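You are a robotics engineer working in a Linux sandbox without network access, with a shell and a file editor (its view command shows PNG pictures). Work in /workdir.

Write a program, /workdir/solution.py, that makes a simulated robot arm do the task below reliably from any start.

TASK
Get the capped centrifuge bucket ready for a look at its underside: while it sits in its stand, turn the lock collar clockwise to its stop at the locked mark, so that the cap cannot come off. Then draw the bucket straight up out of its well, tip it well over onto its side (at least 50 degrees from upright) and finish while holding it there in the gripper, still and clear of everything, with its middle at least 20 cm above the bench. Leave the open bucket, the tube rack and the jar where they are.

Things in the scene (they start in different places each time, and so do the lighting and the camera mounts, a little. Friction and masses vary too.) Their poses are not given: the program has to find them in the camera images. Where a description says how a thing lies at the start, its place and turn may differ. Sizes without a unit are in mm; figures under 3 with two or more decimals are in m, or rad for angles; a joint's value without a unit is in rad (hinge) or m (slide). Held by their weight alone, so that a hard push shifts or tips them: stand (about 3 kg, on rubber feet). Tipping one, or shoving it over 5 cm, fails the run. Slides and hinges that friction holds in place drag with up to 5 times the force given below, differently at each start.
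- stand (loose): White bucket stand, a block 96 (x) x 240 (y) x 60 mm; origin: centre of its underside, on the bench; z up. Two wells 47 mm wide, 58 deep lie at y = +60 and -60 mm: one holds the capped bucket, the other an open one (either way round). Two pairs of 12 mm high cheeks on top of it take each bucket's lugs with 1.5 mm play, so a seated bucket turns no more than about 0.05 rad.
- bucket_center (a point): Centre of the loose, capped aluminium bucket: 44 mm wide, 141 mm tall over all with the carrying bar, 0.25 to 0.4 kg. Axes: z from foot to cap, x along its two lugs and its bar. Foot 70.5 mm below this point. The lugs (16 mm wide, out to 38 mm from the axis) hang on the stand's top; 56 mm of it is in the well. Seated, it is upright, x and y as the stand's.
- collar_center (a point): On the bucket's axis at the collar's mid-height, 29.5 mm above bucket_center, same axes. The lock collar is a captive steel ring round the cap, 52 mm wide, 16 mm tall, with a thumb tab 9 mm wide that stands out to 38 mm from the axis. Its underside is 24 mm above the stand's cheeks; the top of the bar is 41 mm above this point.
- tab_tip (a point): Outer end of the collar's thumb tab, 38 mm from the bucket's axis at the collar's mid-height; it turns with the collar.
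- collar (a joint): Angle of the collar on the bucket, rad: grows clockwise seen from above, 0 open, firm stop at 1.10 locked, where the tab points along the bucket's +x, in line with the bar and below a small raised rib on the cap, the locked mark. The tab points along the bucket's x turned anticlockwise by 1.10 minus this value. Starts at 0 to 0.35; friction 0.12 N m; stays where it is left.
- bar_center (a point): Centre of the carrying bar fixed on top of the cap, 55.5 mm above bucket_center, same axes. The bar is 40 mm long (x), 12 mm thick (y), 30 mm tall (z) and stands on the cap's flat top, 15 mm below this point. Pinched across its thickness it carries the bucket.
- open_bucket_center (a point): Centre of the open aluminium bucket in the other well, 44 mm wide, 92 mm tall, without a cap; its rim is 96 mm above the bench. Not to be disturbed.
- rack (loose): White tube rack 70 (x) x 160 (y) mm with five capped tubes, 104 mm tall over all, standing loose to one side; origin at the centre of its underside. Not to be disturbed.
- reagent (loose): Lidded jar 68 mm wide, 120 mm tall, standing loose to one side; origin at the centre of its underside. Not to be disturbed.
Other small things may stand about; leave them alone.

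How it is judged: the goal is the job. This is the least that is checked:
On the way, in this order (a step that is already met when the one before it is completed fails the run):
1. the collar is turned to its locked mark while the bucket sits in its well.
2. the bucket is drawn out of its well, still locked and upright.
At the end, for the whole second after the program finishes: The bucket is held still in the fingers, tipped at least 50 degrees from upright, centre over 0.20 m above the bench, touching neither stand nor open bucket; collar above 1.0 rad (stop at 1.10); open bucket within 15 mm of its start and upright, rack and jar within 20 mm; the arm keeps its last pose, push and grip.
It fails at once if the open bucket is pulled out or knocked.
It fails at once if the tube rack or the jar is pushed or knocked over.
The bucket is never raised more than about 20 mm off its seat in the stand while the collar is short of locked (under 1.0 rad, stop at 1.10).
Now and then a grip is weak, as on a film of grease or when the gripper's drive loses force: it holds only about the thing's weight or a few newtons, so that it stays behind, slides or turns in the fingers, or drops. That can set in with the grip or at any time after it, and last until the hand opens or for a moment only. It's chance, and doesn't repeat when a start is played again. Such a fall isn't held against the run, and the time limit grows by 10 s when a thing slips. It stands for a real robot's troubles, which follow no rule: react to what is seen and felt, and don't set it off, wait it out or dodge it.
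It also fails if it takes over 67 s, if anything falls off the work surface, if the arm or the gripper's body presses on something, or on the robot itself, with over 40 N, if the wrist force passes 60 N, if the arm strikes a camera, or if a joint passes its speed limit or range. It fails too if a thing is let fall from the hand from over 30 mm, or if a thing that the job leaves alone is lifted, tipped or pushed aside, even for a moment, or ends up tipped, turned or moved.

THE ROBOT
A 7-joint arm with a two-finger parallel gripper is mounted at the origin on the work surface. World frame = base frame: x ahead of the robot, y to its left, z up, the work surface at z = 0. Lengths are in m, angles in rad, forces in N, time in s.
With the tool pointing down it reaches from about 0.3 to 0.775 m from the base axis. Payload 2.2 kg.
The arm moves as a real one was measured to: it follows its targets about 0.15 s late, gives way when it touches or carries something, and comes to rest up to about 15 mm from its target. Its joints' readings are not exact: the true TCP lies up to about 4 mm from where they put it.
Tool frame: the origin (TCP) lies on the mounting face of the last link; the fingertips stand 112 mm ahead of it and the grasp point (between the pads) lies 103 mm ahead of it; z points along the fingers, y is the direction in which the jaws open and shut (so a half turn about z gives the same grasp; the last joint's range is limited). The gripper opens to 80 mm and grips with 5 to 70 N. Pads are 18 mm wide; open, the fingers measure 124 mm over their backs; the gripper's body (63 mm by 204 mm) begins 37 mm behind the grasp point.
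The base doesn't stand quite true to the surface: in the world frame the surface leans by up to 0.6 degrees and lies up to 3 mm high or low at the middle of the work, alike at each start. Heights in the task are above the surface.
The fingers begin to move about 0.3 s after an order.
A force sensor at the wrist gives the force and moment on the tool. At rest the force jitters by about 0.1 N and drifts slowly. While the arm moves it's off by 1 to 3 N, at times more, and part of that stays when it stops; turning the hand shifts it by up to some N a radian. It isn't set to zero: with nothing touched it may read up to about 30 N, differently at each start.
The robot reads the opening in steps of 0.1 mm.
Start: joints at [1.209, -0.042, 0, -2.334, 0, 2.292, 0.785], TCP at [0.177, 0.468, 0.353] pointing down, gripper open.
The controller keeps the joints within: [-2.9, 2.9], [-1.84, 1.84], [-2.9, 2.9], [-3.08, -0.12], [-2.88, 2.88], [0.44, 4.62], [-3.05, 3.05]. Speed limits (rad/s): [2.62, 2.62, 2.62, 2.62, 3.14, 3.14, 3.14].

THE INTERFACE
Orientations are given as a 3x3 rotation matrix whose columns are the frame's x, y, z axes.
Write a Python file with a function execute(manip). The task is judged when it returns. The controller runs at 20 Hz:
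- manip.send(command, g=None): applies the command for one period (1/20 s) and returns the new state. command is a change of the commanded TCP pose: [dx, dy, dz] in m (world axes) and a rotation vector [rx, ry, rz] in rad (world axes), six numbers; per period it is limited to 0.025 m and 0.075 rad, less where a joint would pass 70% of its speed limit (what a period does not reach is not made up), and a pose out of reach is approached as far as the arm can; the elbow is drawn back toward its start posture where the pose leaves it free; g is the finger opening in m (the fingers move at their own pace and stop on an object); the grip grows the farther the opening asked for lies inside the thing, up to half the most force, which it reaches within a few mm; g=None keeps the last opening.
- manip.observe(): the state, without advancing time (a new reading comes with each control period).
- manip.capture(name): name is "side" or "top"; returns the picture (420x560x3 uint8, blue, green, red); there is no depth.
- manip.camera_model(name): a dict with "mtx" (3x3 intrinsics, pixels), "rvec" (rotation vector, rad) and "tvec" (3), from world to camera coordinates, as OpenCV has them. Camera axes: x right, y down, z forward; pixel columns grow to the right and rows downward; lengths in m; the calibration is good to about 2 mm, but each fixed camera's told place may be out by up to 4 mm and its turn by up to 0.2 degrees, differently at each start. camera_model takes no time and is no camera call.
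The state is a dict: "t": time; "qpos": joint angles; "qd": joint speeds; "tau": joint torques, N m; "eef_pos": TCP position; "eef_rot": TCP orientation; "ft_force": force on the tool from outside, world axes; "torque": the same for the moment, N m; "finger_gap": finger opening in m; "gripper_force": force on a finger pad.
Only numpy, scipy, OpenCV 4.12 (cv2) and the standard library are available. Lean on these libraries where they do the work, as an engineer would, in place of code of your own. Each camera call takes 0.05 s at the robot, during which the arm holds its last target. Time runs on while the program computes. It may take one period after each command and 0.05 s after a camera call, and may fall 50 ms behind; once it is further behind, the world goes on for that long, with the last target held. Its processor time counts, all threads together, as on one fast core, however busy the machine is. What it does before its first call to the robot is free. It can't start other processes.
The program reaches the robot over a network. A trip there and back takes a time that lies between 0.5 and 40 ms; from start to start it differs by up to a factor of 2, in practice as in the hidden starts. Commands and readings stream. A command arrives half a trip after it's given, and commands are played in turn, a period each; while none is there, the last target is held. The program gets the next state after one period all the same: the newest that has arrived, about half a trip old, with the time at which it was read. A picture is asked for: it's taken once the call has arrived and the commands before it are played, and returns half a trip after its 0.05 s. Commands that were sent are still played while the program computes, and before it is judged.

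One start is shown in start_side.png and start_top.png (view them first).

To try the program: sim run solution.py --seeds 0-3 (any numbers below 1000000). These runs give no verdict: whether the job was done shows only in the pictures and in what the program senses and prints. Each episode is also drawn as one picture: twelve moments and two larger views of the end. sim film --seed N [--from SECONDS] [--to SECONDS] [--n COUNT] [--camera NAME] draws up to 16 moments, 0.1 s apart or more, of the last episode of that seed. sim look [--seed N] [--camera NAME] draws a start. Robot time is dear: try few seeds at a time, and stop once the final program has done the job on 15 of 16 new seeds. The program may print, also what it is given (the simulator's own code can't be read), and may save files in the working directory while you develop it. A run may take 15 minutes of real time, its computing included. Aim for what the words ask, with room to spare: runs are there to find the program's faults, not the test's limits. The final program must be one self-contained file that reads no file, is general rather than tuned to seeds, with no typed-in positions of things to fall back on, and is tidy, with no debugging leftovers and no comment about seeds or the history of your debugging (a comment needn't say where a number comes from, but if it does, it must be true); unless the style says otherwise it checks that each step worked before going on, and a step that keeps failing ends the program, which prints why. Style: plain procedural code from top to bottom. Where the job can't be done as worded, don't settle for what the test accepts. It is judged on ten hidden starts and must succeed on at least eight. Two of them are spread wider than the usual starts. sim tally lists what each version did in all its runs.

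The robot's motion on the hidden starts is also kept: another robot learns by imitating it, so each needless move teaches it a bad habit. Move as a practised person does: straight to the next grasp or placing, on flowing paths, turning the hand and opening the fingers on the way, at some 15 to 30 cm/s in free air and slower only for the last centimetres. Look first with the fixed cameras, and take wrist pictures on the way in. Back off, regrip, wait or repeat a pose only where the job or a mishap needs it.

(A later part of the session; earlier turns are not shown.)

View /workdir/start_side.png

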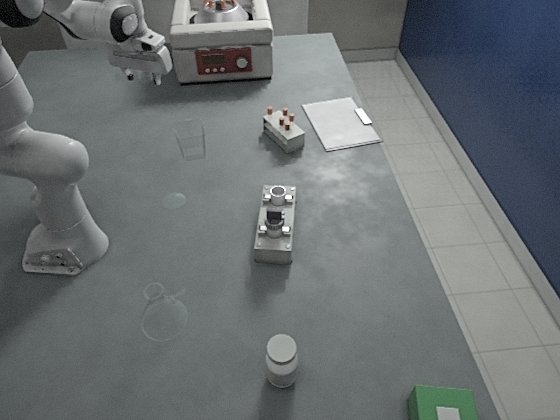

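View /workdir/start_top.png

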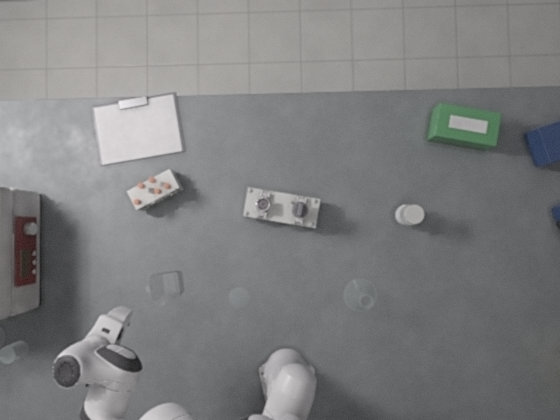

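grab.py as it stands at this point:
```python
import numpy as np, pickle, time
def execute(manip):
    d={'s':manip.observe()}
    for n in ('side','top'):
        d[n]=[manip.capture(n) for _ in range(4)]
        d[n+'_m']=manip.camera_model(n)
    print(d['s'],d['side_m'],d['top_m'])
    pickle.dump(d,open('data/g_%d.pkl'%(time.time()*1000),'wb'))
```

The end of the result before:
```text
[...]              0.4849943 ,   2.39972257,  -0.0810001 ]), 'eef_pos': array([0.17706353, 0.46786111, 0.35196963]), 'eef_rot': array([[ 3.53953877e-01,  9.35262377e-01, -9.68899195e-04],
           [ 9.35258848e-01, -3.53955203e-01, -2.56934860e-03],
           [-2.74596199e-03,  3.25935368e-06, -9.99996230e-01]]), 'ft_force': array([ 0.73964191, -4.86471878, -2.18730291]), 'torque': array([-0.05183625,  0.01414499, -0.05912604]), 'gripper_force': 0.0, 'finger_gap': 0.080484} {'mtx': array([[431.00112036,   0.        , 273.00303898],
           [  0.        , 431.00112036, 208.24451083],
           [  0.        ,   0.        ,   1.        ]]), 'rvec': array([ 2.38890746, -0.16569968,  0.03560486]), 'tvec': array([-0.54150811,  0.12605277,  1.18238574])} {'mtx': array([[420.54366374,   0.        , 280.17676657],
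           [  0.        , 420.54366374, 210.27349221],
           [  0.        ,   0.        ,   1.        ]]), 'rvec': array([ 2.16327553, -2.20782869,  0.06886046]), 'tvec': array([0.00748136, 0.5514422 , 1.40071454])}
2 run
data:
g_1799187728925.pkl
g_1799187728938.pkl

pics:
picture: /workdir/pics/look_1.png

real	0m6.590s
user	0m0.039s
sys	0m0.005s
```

```bash
cd /workdir; sim run grab.py --seeds 2-15 | grep -c ran; cat > v.py <<'E'
import pickle,glob,cv2,numpy as np
D=[pickle.load(open(f,'rb')) for f in sorted(glob.glob('data/g_*'))]
for n in ('top','side'):
    cv2.imwrite(f'pics/all_{n}.png',np.vstack([np.hstack([d[n][0] for d in D[i:i+4]]) for i in range(0,16,4)]))
    print([np.array(d[n],float).std(0,ddof=1).mean().round(1) for d in D])
a=cv2.imread('start_top.png')[170:245,235:335];b=cv2.imread('start_side.png')[175:275,240:315]
cv2.imwrite('pics/z1.png',cv2.resize(a,None,fx=10,fy=10,interpolation=cv2.INTER_CUBIC));cv2.imwrite('pics/z2.png',cv2.resize(b,None,fx=10,fy=10,interpolation=cv2.INTER_CUBIC))
E
python3 v.py
```

View /workdir/pics/all_top.png

View /workdir/pics/all_side.png

View /workdir/pics/z1.png

View /workdir/pics/z2.png

View /workdir/pics/look_1.png

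```text
14
[np.float64(1.6), np.float64(1.5), np.float64(1.7), np.float64(1.6), np.float64(1.7), np.float64(1.6), np.float64(1.7), np.float64(1.8), np.float64(1.5), np.float64(1.5), np.float64(1.7), np.float64(1.5), np.float64(1.5), np.float64(1.7), np.float64(1.7), np.float64(1.5)]
[np.float64(2.0), np.float64(2.2), np.float64(2.1), np.float64(2.3), np.float64(2.0), np.float64(2.1), np.float64(2.1), np.float64(2.2), np.float64(2.1), np.float64(2.1), np.float64(2.1), np.float64(2.1), np.float64(2.1), np.float64(2.3), np.float64(2.2), np.float64(2.3)]
```

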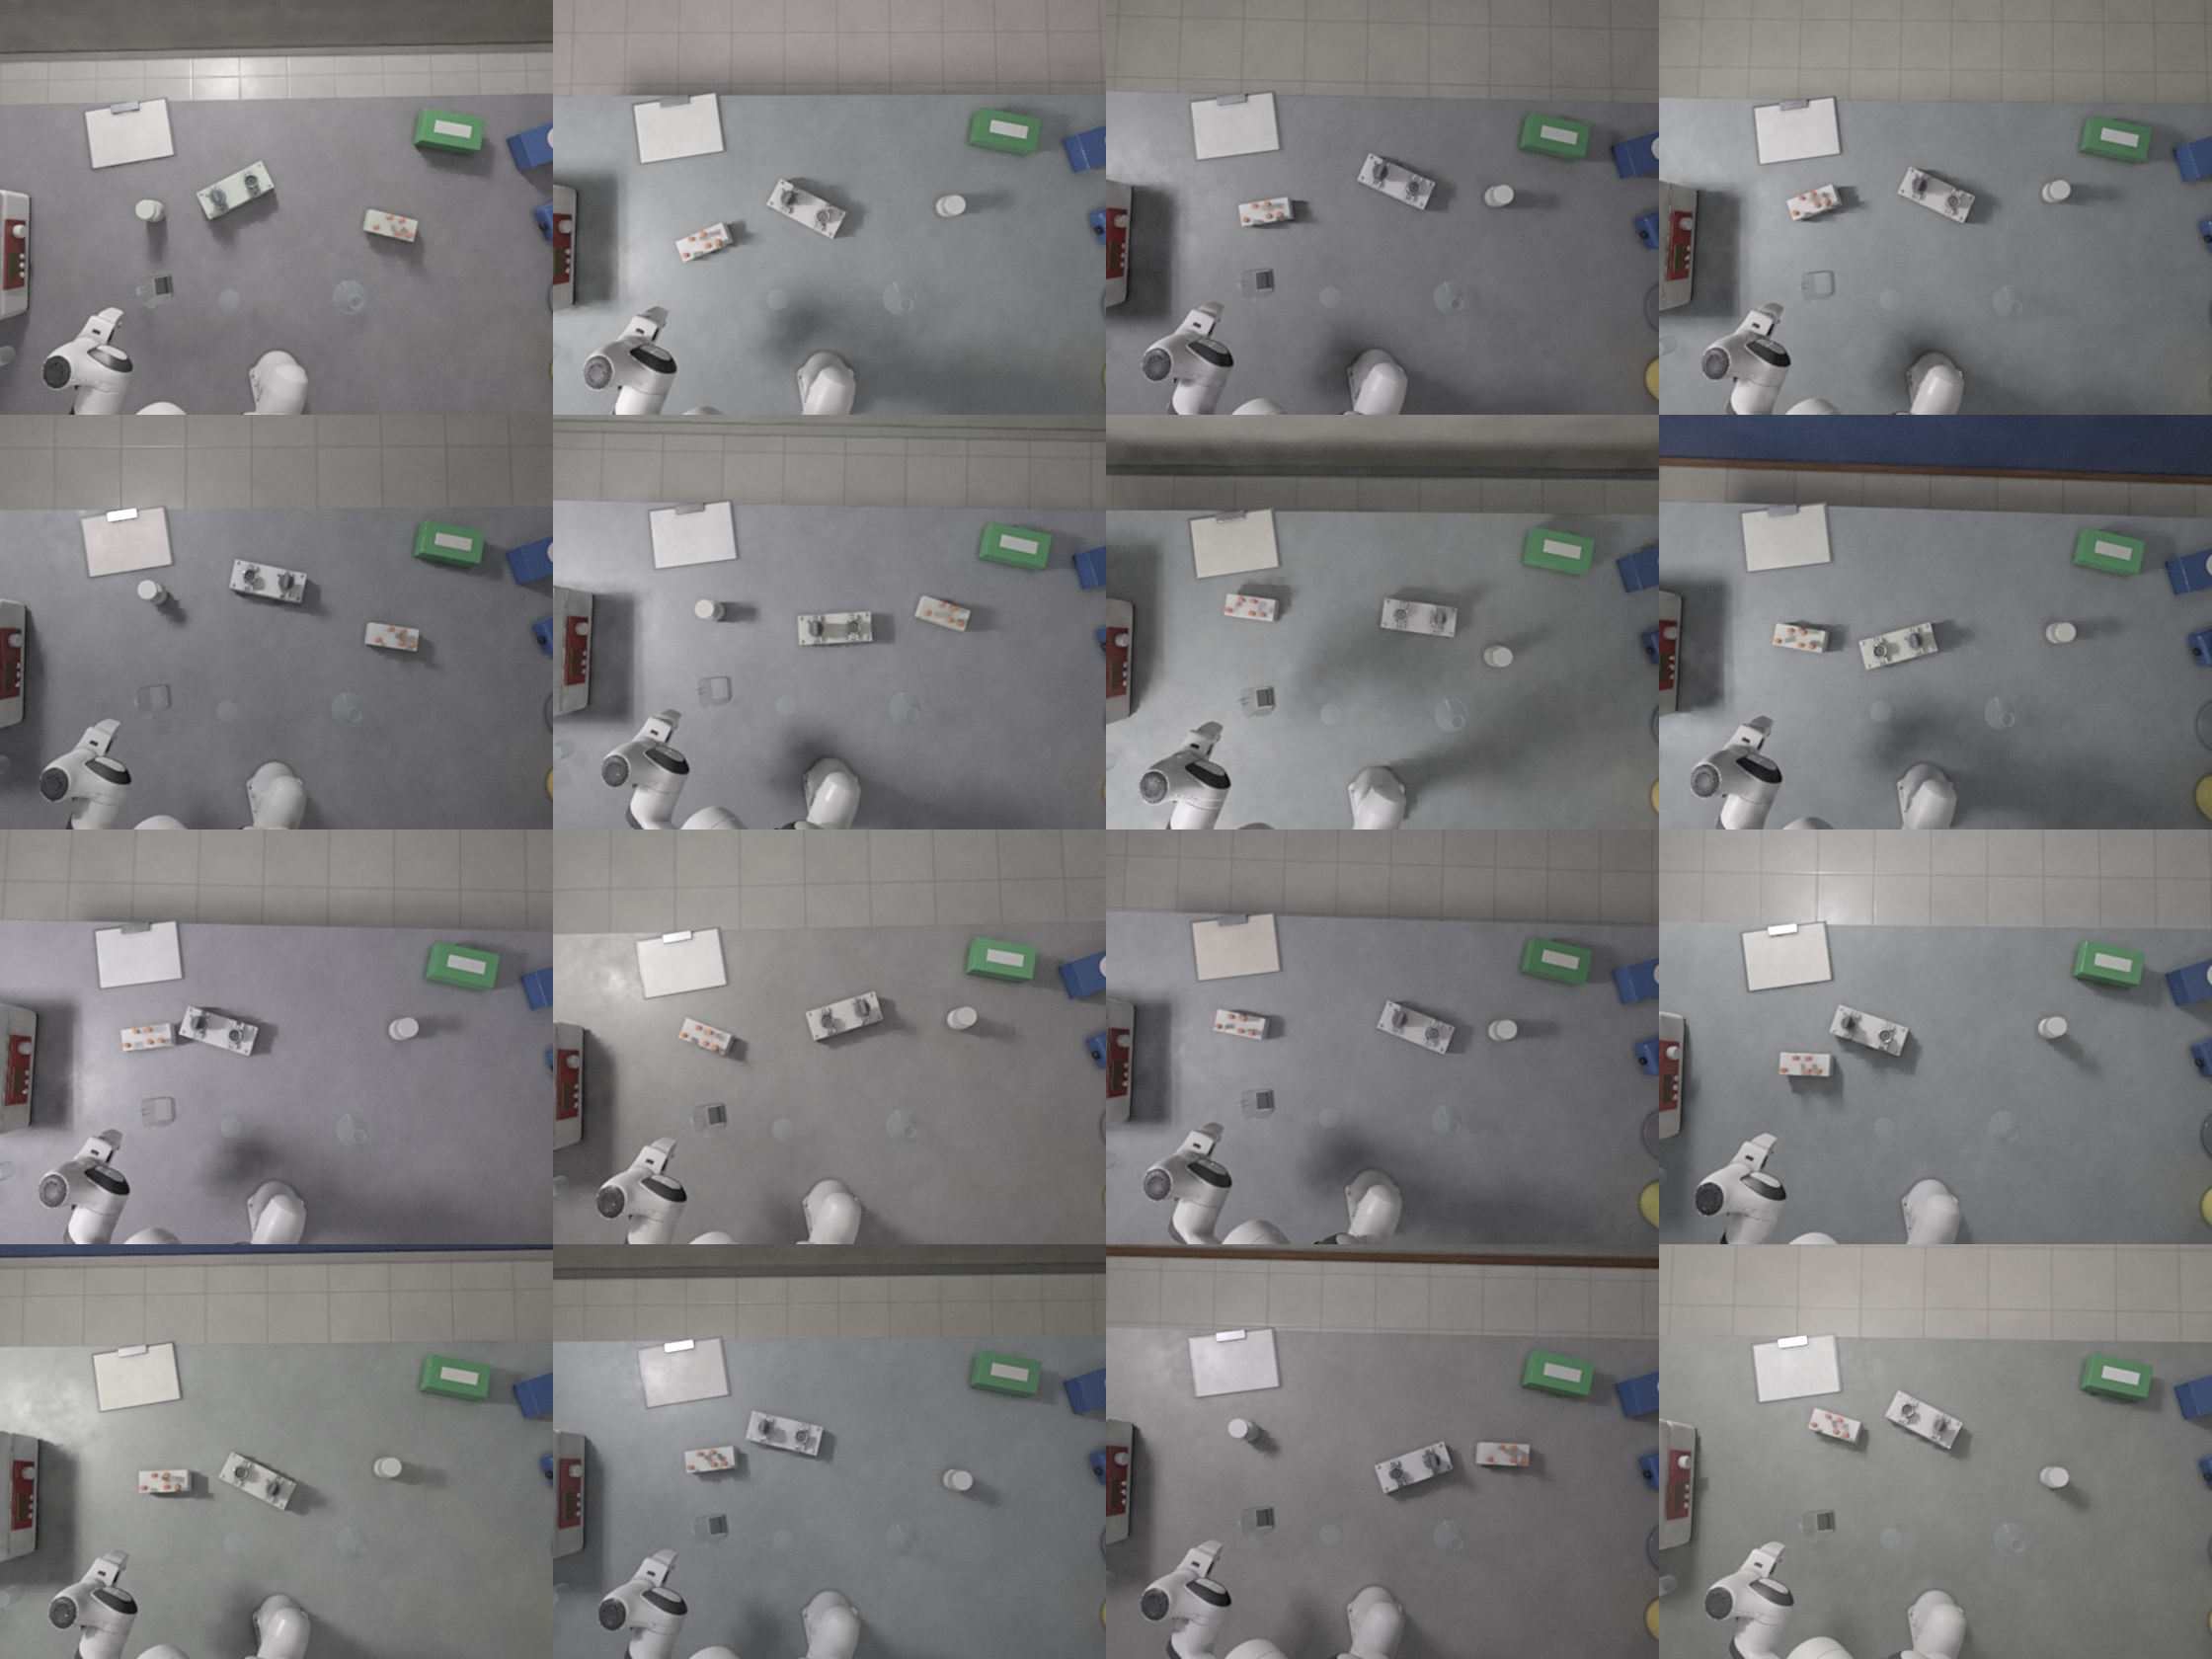

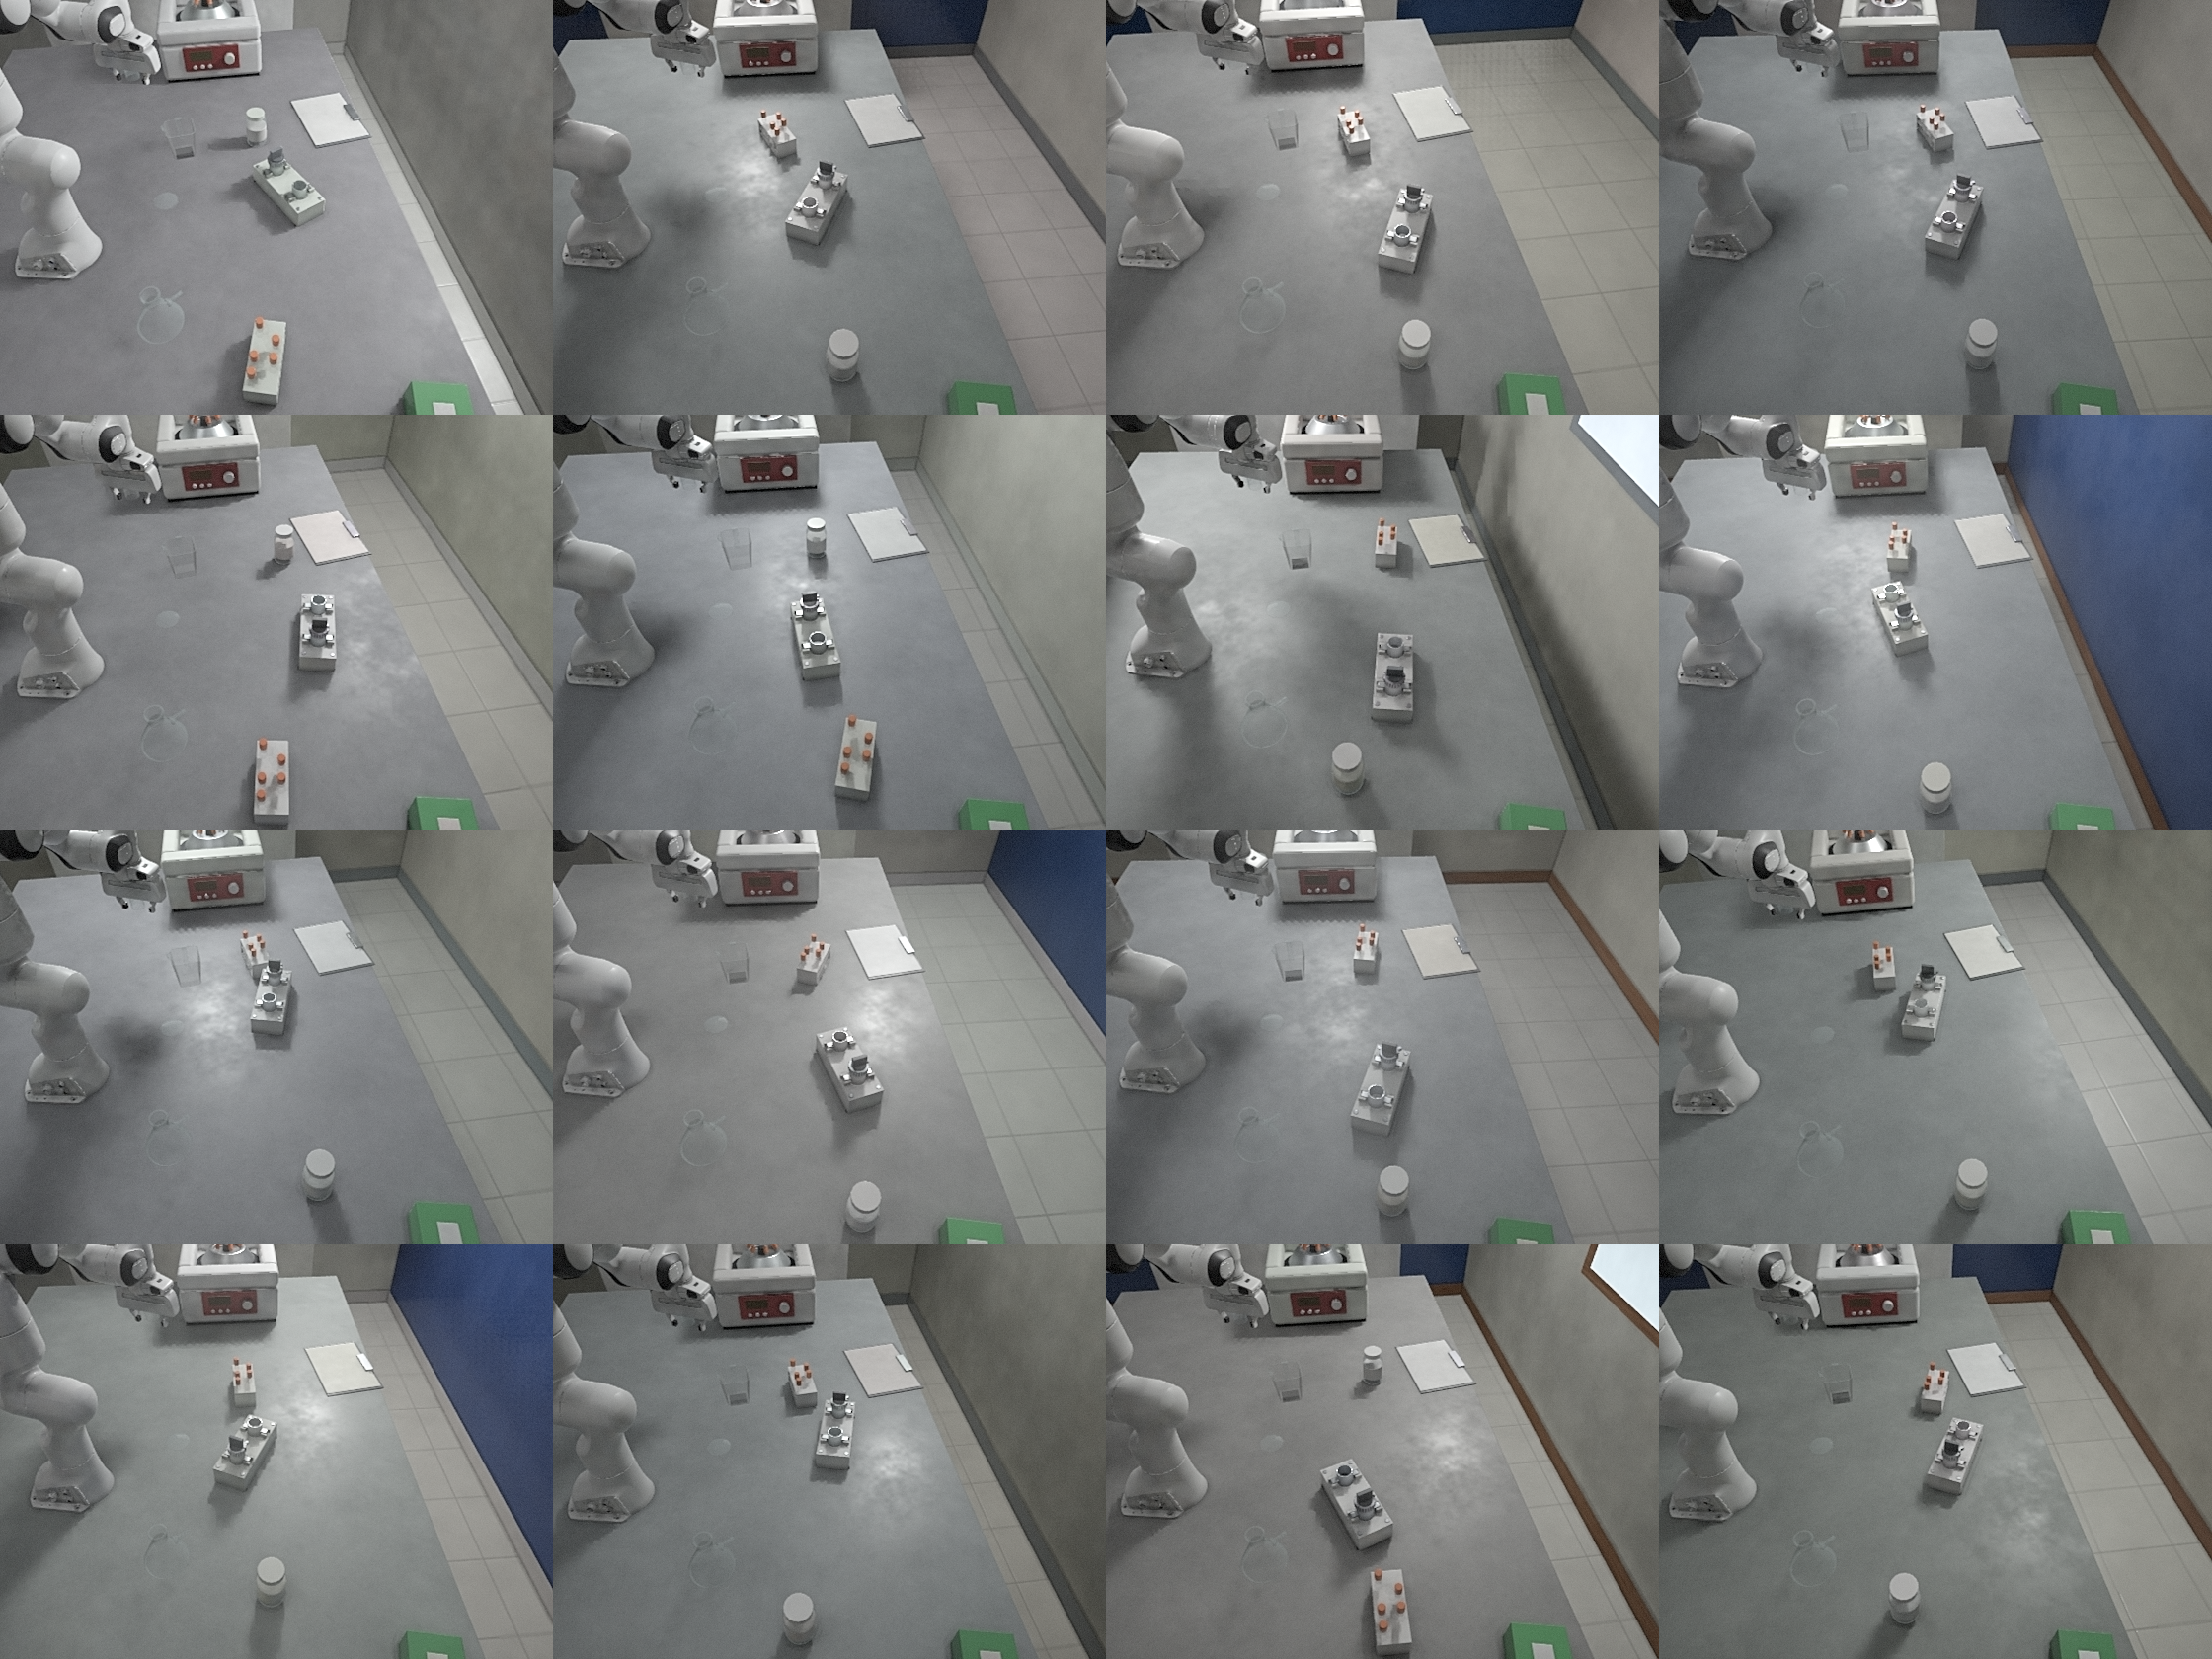

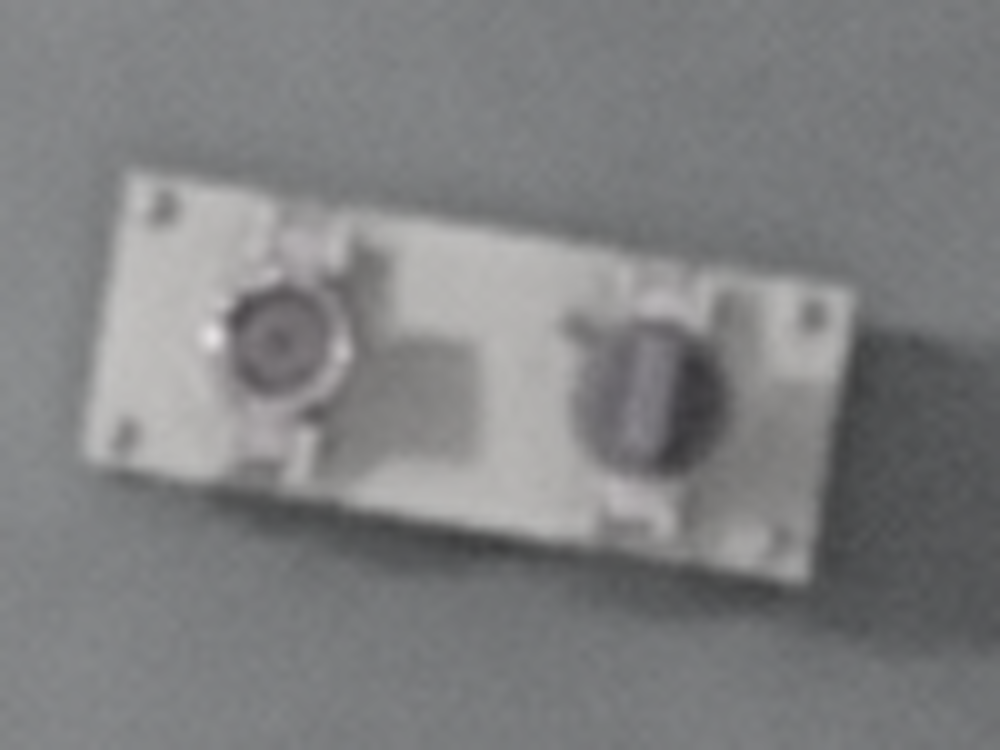

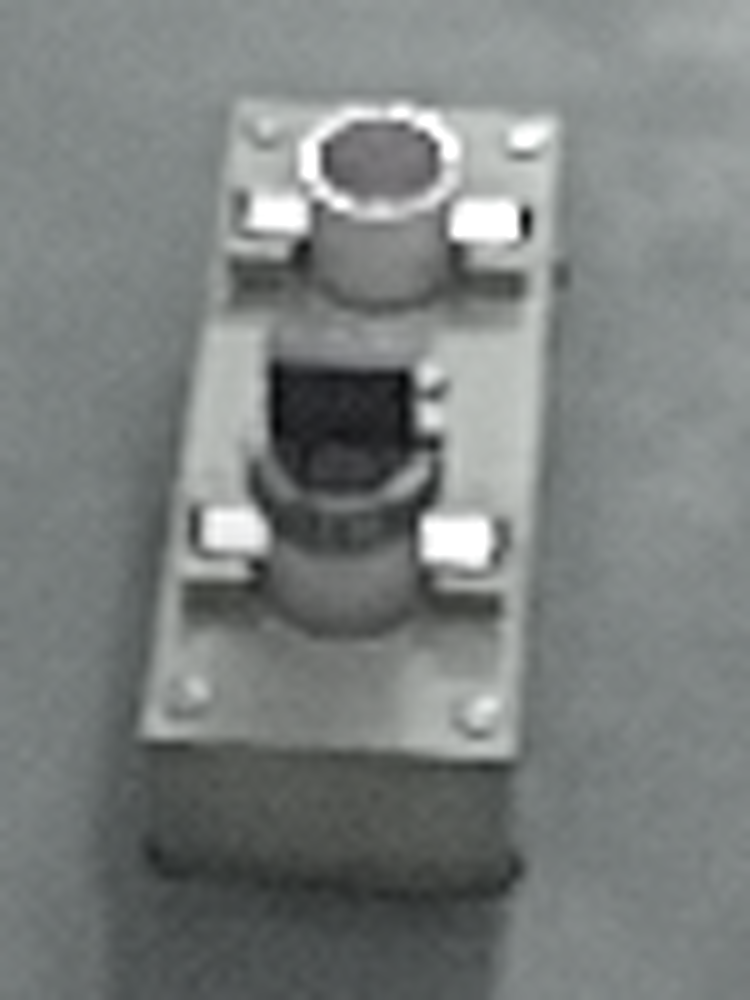

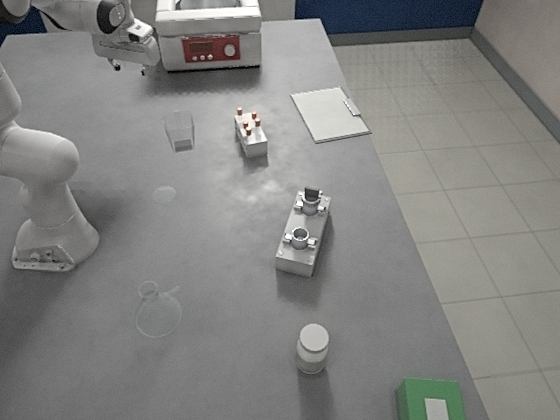

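```bash
cd /workdir; cat > perc.py <<'E'
import cv2
import numpy as np
from scipy.ndimage import map_coordinates
from scipy.optimize import minimize
from scipy.spatial.transform import Rotation

STAND_HALF = np.array([0.048, 0.120])
STAND_TOP = 0.060
WELL_Y = 0.060
COLLAR_Z = 0.104
BAR_Z = 0.130

def rot_z(angle):
    c, s = np.cos(angle), np.sin(angle)
    return np.array([[c, -s, 0.0], [s, c, 0.0], [0.0, 0.0, 1.0]])

def make_view(frames, model):
    colour = np.mean(frames, axis=0, dtype=np.float32)
    rot = cv2.Rodrigues(np.asarray(model["rvec"], float))[0]
    shift = np.ravel(model["tvec"])
    return {"colour": colour, "grey": cv2.cvtColor(colour, cv2.COLOR_BGR2GRAY),
            "proj": model["mtx"] @ np.c_[rot, shift], "eye": -rot.T @ shift}

def project(view, points):
    h = points @ view["proj"][:, :3].T + view["proj"][:, 3]
    return h[..., :2] / h[..., 2:]

def sample(view, points, layer="grey"):
    px = project(view, points)
    return map_coordinates(view[layer], [px[..., 1], px[..., 0]], order=1, mode="nearest")

def grid(xs, ys, zs):
    return np.stack(np.meshgrid(xs, ys, zs, indexing="ij"), axis=-1).squeeze()

def match_stand(top):
    cell = 0.004
    ground = grid(np.arange(0.12, 0.96, cell), np.arange(-0.6, 0.6, cell), STAND_TOP)
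    plan = np.log(sample(top, ground) + 1)
    span = np.arange(-36, 37) * cell
    best = (-1.0, None)
    for yaw in np.radians(np.arange(-90, 90, 5)):
        x, y, _ = np.abs(np.moveaxis(grid(span, span, 0) @ rot_z(yaw), -1, 0))
        outside = np.maximum(x - STAND_HALF[0], y - STAND_HALF[1])
        white = (outside < 0) & (np.hypot(x, y - WELL_Y) > 0.023)
        score = cv2.matchTemplate(plan, np.float32(white), cv2.TM_CCOEFF_NORMED, mask=np.float32(outside < 0.014))
        _, peak, _, (col, row) = cv2.minMaxLoc(np.nan_to_num(score, posinf=0, neginf=0))
        if peak > best[0]:
            best = (peak, np.r_[ground[row + 36, col + 36, :2], yaw])
    return best

def fit_outline(view, pose):
    corners = np.array([[1, 1], [-1, 1], [-1, -1], [1, -1], [1, 1]]) * STAND_HALF
    corners = np.c_[corners, np.full(5, STAND_TOP)]
    edges = np.linspace(corners[:-1], corners[1:], 34, axis=1)[:, 2:-2]
    normals = np.array([[0, 1, 0], [-1, 0, 0], [0, -1, 0], [1, 0, 0]])[:, None]
    pairs = np.array([edges - 0.002 * normals, edges + 0.002 * normals])
    def cost(p):
        inner, outer = sample(view, pairs @ rot_z(p[2]).T + [p[0], p[1], 0])
        return -np.sqrt(np.abs((inner - outer).reshape(4, 3, -1).mean(axis=2)) + 2).sum()
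    steps = np.arange(-3, 4) * 0.003
    start = min(pose + grid(steps, steps, [-0.03, 0, 0.03]).reshape(-1, 3), key=cost)
    simplex = start + np.vstack([np.zeros(3), np.diag([0.002, 0.002, 0.015])])
    return minimize(cost, start, method="Nelder-Mead", options={"initial_simplex": simplex, "xatol": 2e-4, "fatol": 0.02}).x
E
cat > t1.py <<'E'
from perc import *
import pickle,glob,time
np.set_printoptions(precision=4,suppress=True)
D=[pickle.load(open(f,'rb')) for f in sorted(glob.glob('data/g_*'))]
T=[];S=[];C=[]
for i,d in enumerate(D):
    t0=time.process_time()
    top=make_view(d['top'][:2],d['top_m']);side=make_view(d['side'][:2],d['side_m'])
    sc,p=match_stand(top);t1=time.process_time();a=fit_outline(top,p);b=fit_outline(side,a)
    R=rot_z(a[2]);o=np.r_[a[:2],0]
    ang=np.linspace(0,6.28,36);ring=np.stack([np.cos(ang),np.sin(ang),0*ang],-1)
    r=[];
    for s in(1,-1):
        w=o+R@[0,s*.06,0]
        r.append((sample(top,w+ring*.020+[0,0,.104]).mean(), sample(side,np.r_[b[:2],0]+(grid(np.linspace(-.015,.015,7),s*.06-.006,np.linspace(.125,.142,5)))@R.T).mean()))
    r=np.array(r);s=1 if r[0].prod()<r[1].prod() else -1
    print(i,round(sc,2),a,(b-a)*1000,r[0]/r[1],round(t1-t0,2),round(time.process_time()-t1,2))
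    for v,q,L in((top,a,T),(side,b,S)):
        g=grid(np.arange(.07,-.07,-.0005),np.arange(.14,-.14,-.0005),.06)@rot_z(q[2]).T+[q[0],q[1],0]
        im=cv2.cvtColor(sample(v,g).astype('u1'),8)
        for x in(40,520):
            for y in (44,236): cv2.drawMarker(im,(x,y),(0,0,255),0,30)
        L.append(im)
    g=grid(np.arange(.06,-.06,-.0004),np.arange(.06,-.06,-.0004)+s*.06,.11)@R.T+o
    C.append(sample(top,g).astype('u1'))
print(top['eye'],side['eye'])
for n,L in(('T',T),('S',S),('C',C)):cv2.imwrite(f'pics/{n}.png',np.vstack([np.hstack(L[i:i+4]) for i in range(0,16,4)]))
E
python3 t1.py
```

View /workdir/pics/T.png

View /workdir/pics/S.png

View /workdir/pics/C.png

```text
0 0.69 [0.6121 0.1345 0.4511] [  4.9854 -10.7112  -8.5069] [0.8426 0.5801] 0.46 0.02
1 0.6 [ 0.5492  0.0607 -0.486 ] [-5.1398 -1.7781  6.3812] [0.7105 0.2874] 0.43 0.04
2 0.64 [ 0.6428 -0.0589 -0.4063] [-0.8813  2.3504  4.802 ] [0.7378 0.3211] 0.42 0.02
3 0.6 [ 0.5985  0.0021 -0.4232] [1.2013 0.1047 3.9789] [0.7052 0.3416] 0.39 0.04
4 0.63 [ 0.6783  0.0145 -0.2195] [0.9972 1.9484 0.082 ] [1.5833 3.1944] 0.48 0.04
5 0.59 [ 0.5124 -0.0064  0.0827] [ 0.6322  1.2699 -4.7662] [0.8044 0.3098] 0.49 0.05
6 0.76 [ 0.5714 -0.1377 -0.1195] [ 3.3726  4.4408 -4.6574] [1.1687 3.3394] 0.46 0.03
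7 0.65 [0.4671 0.0997 0.2873] [-1.1963 -3.1974 -1.1837] [1.5063 1.8324] 0.46 0.03
8 0.65 [ 0.5628  0.2011 -0.2725] [-1.9922  4.4424  8.7924] [0.7193 0.3999] 0.39 0.02
9 0.65 [ 0.6276 -0.0599  0.2743] [-9.0375  0.4967  0.2186] [1.2615 2.781 ] 0.4 0.04
10 0.68 [ 0.562  -0.1288 -0.3543] [-0.628   5.7352  3.6444] [0.7564 0.5513] 0.49 0.04
11 0.61 [ 0.5726  0.207  -0.3241] [ 0.0571 -0.4802  1.7155] [0.6571 0.4467] 0.48 0.03
12 0.62 [ 0.4545  0.0713 -0.4738] [4.7311 3.4572 2.4875] [1.3957 2.1562] 0.46 0.04
13 0.67 [ 0.6108  0.1463 -0.2402] [-5.3473  0.8642 -0.2788] [0.8047 0.3499] 0.49 0.04
14 0.64 [ 0.4785 -0.117   0.3603] [ 1.5402 -4.1989  0.3706] [1.2422 3.1696] 0.51 0.04
15 0.69 [ 0.6458  0.0514 -0.4554] [-0.1638 -2.4434 -3.2294] [1.3349 3.421 ] 0.48 0.03
[ 0.4621 -0.0033  1.4382] [ 0.4601 -0.7819  0.9569]
```

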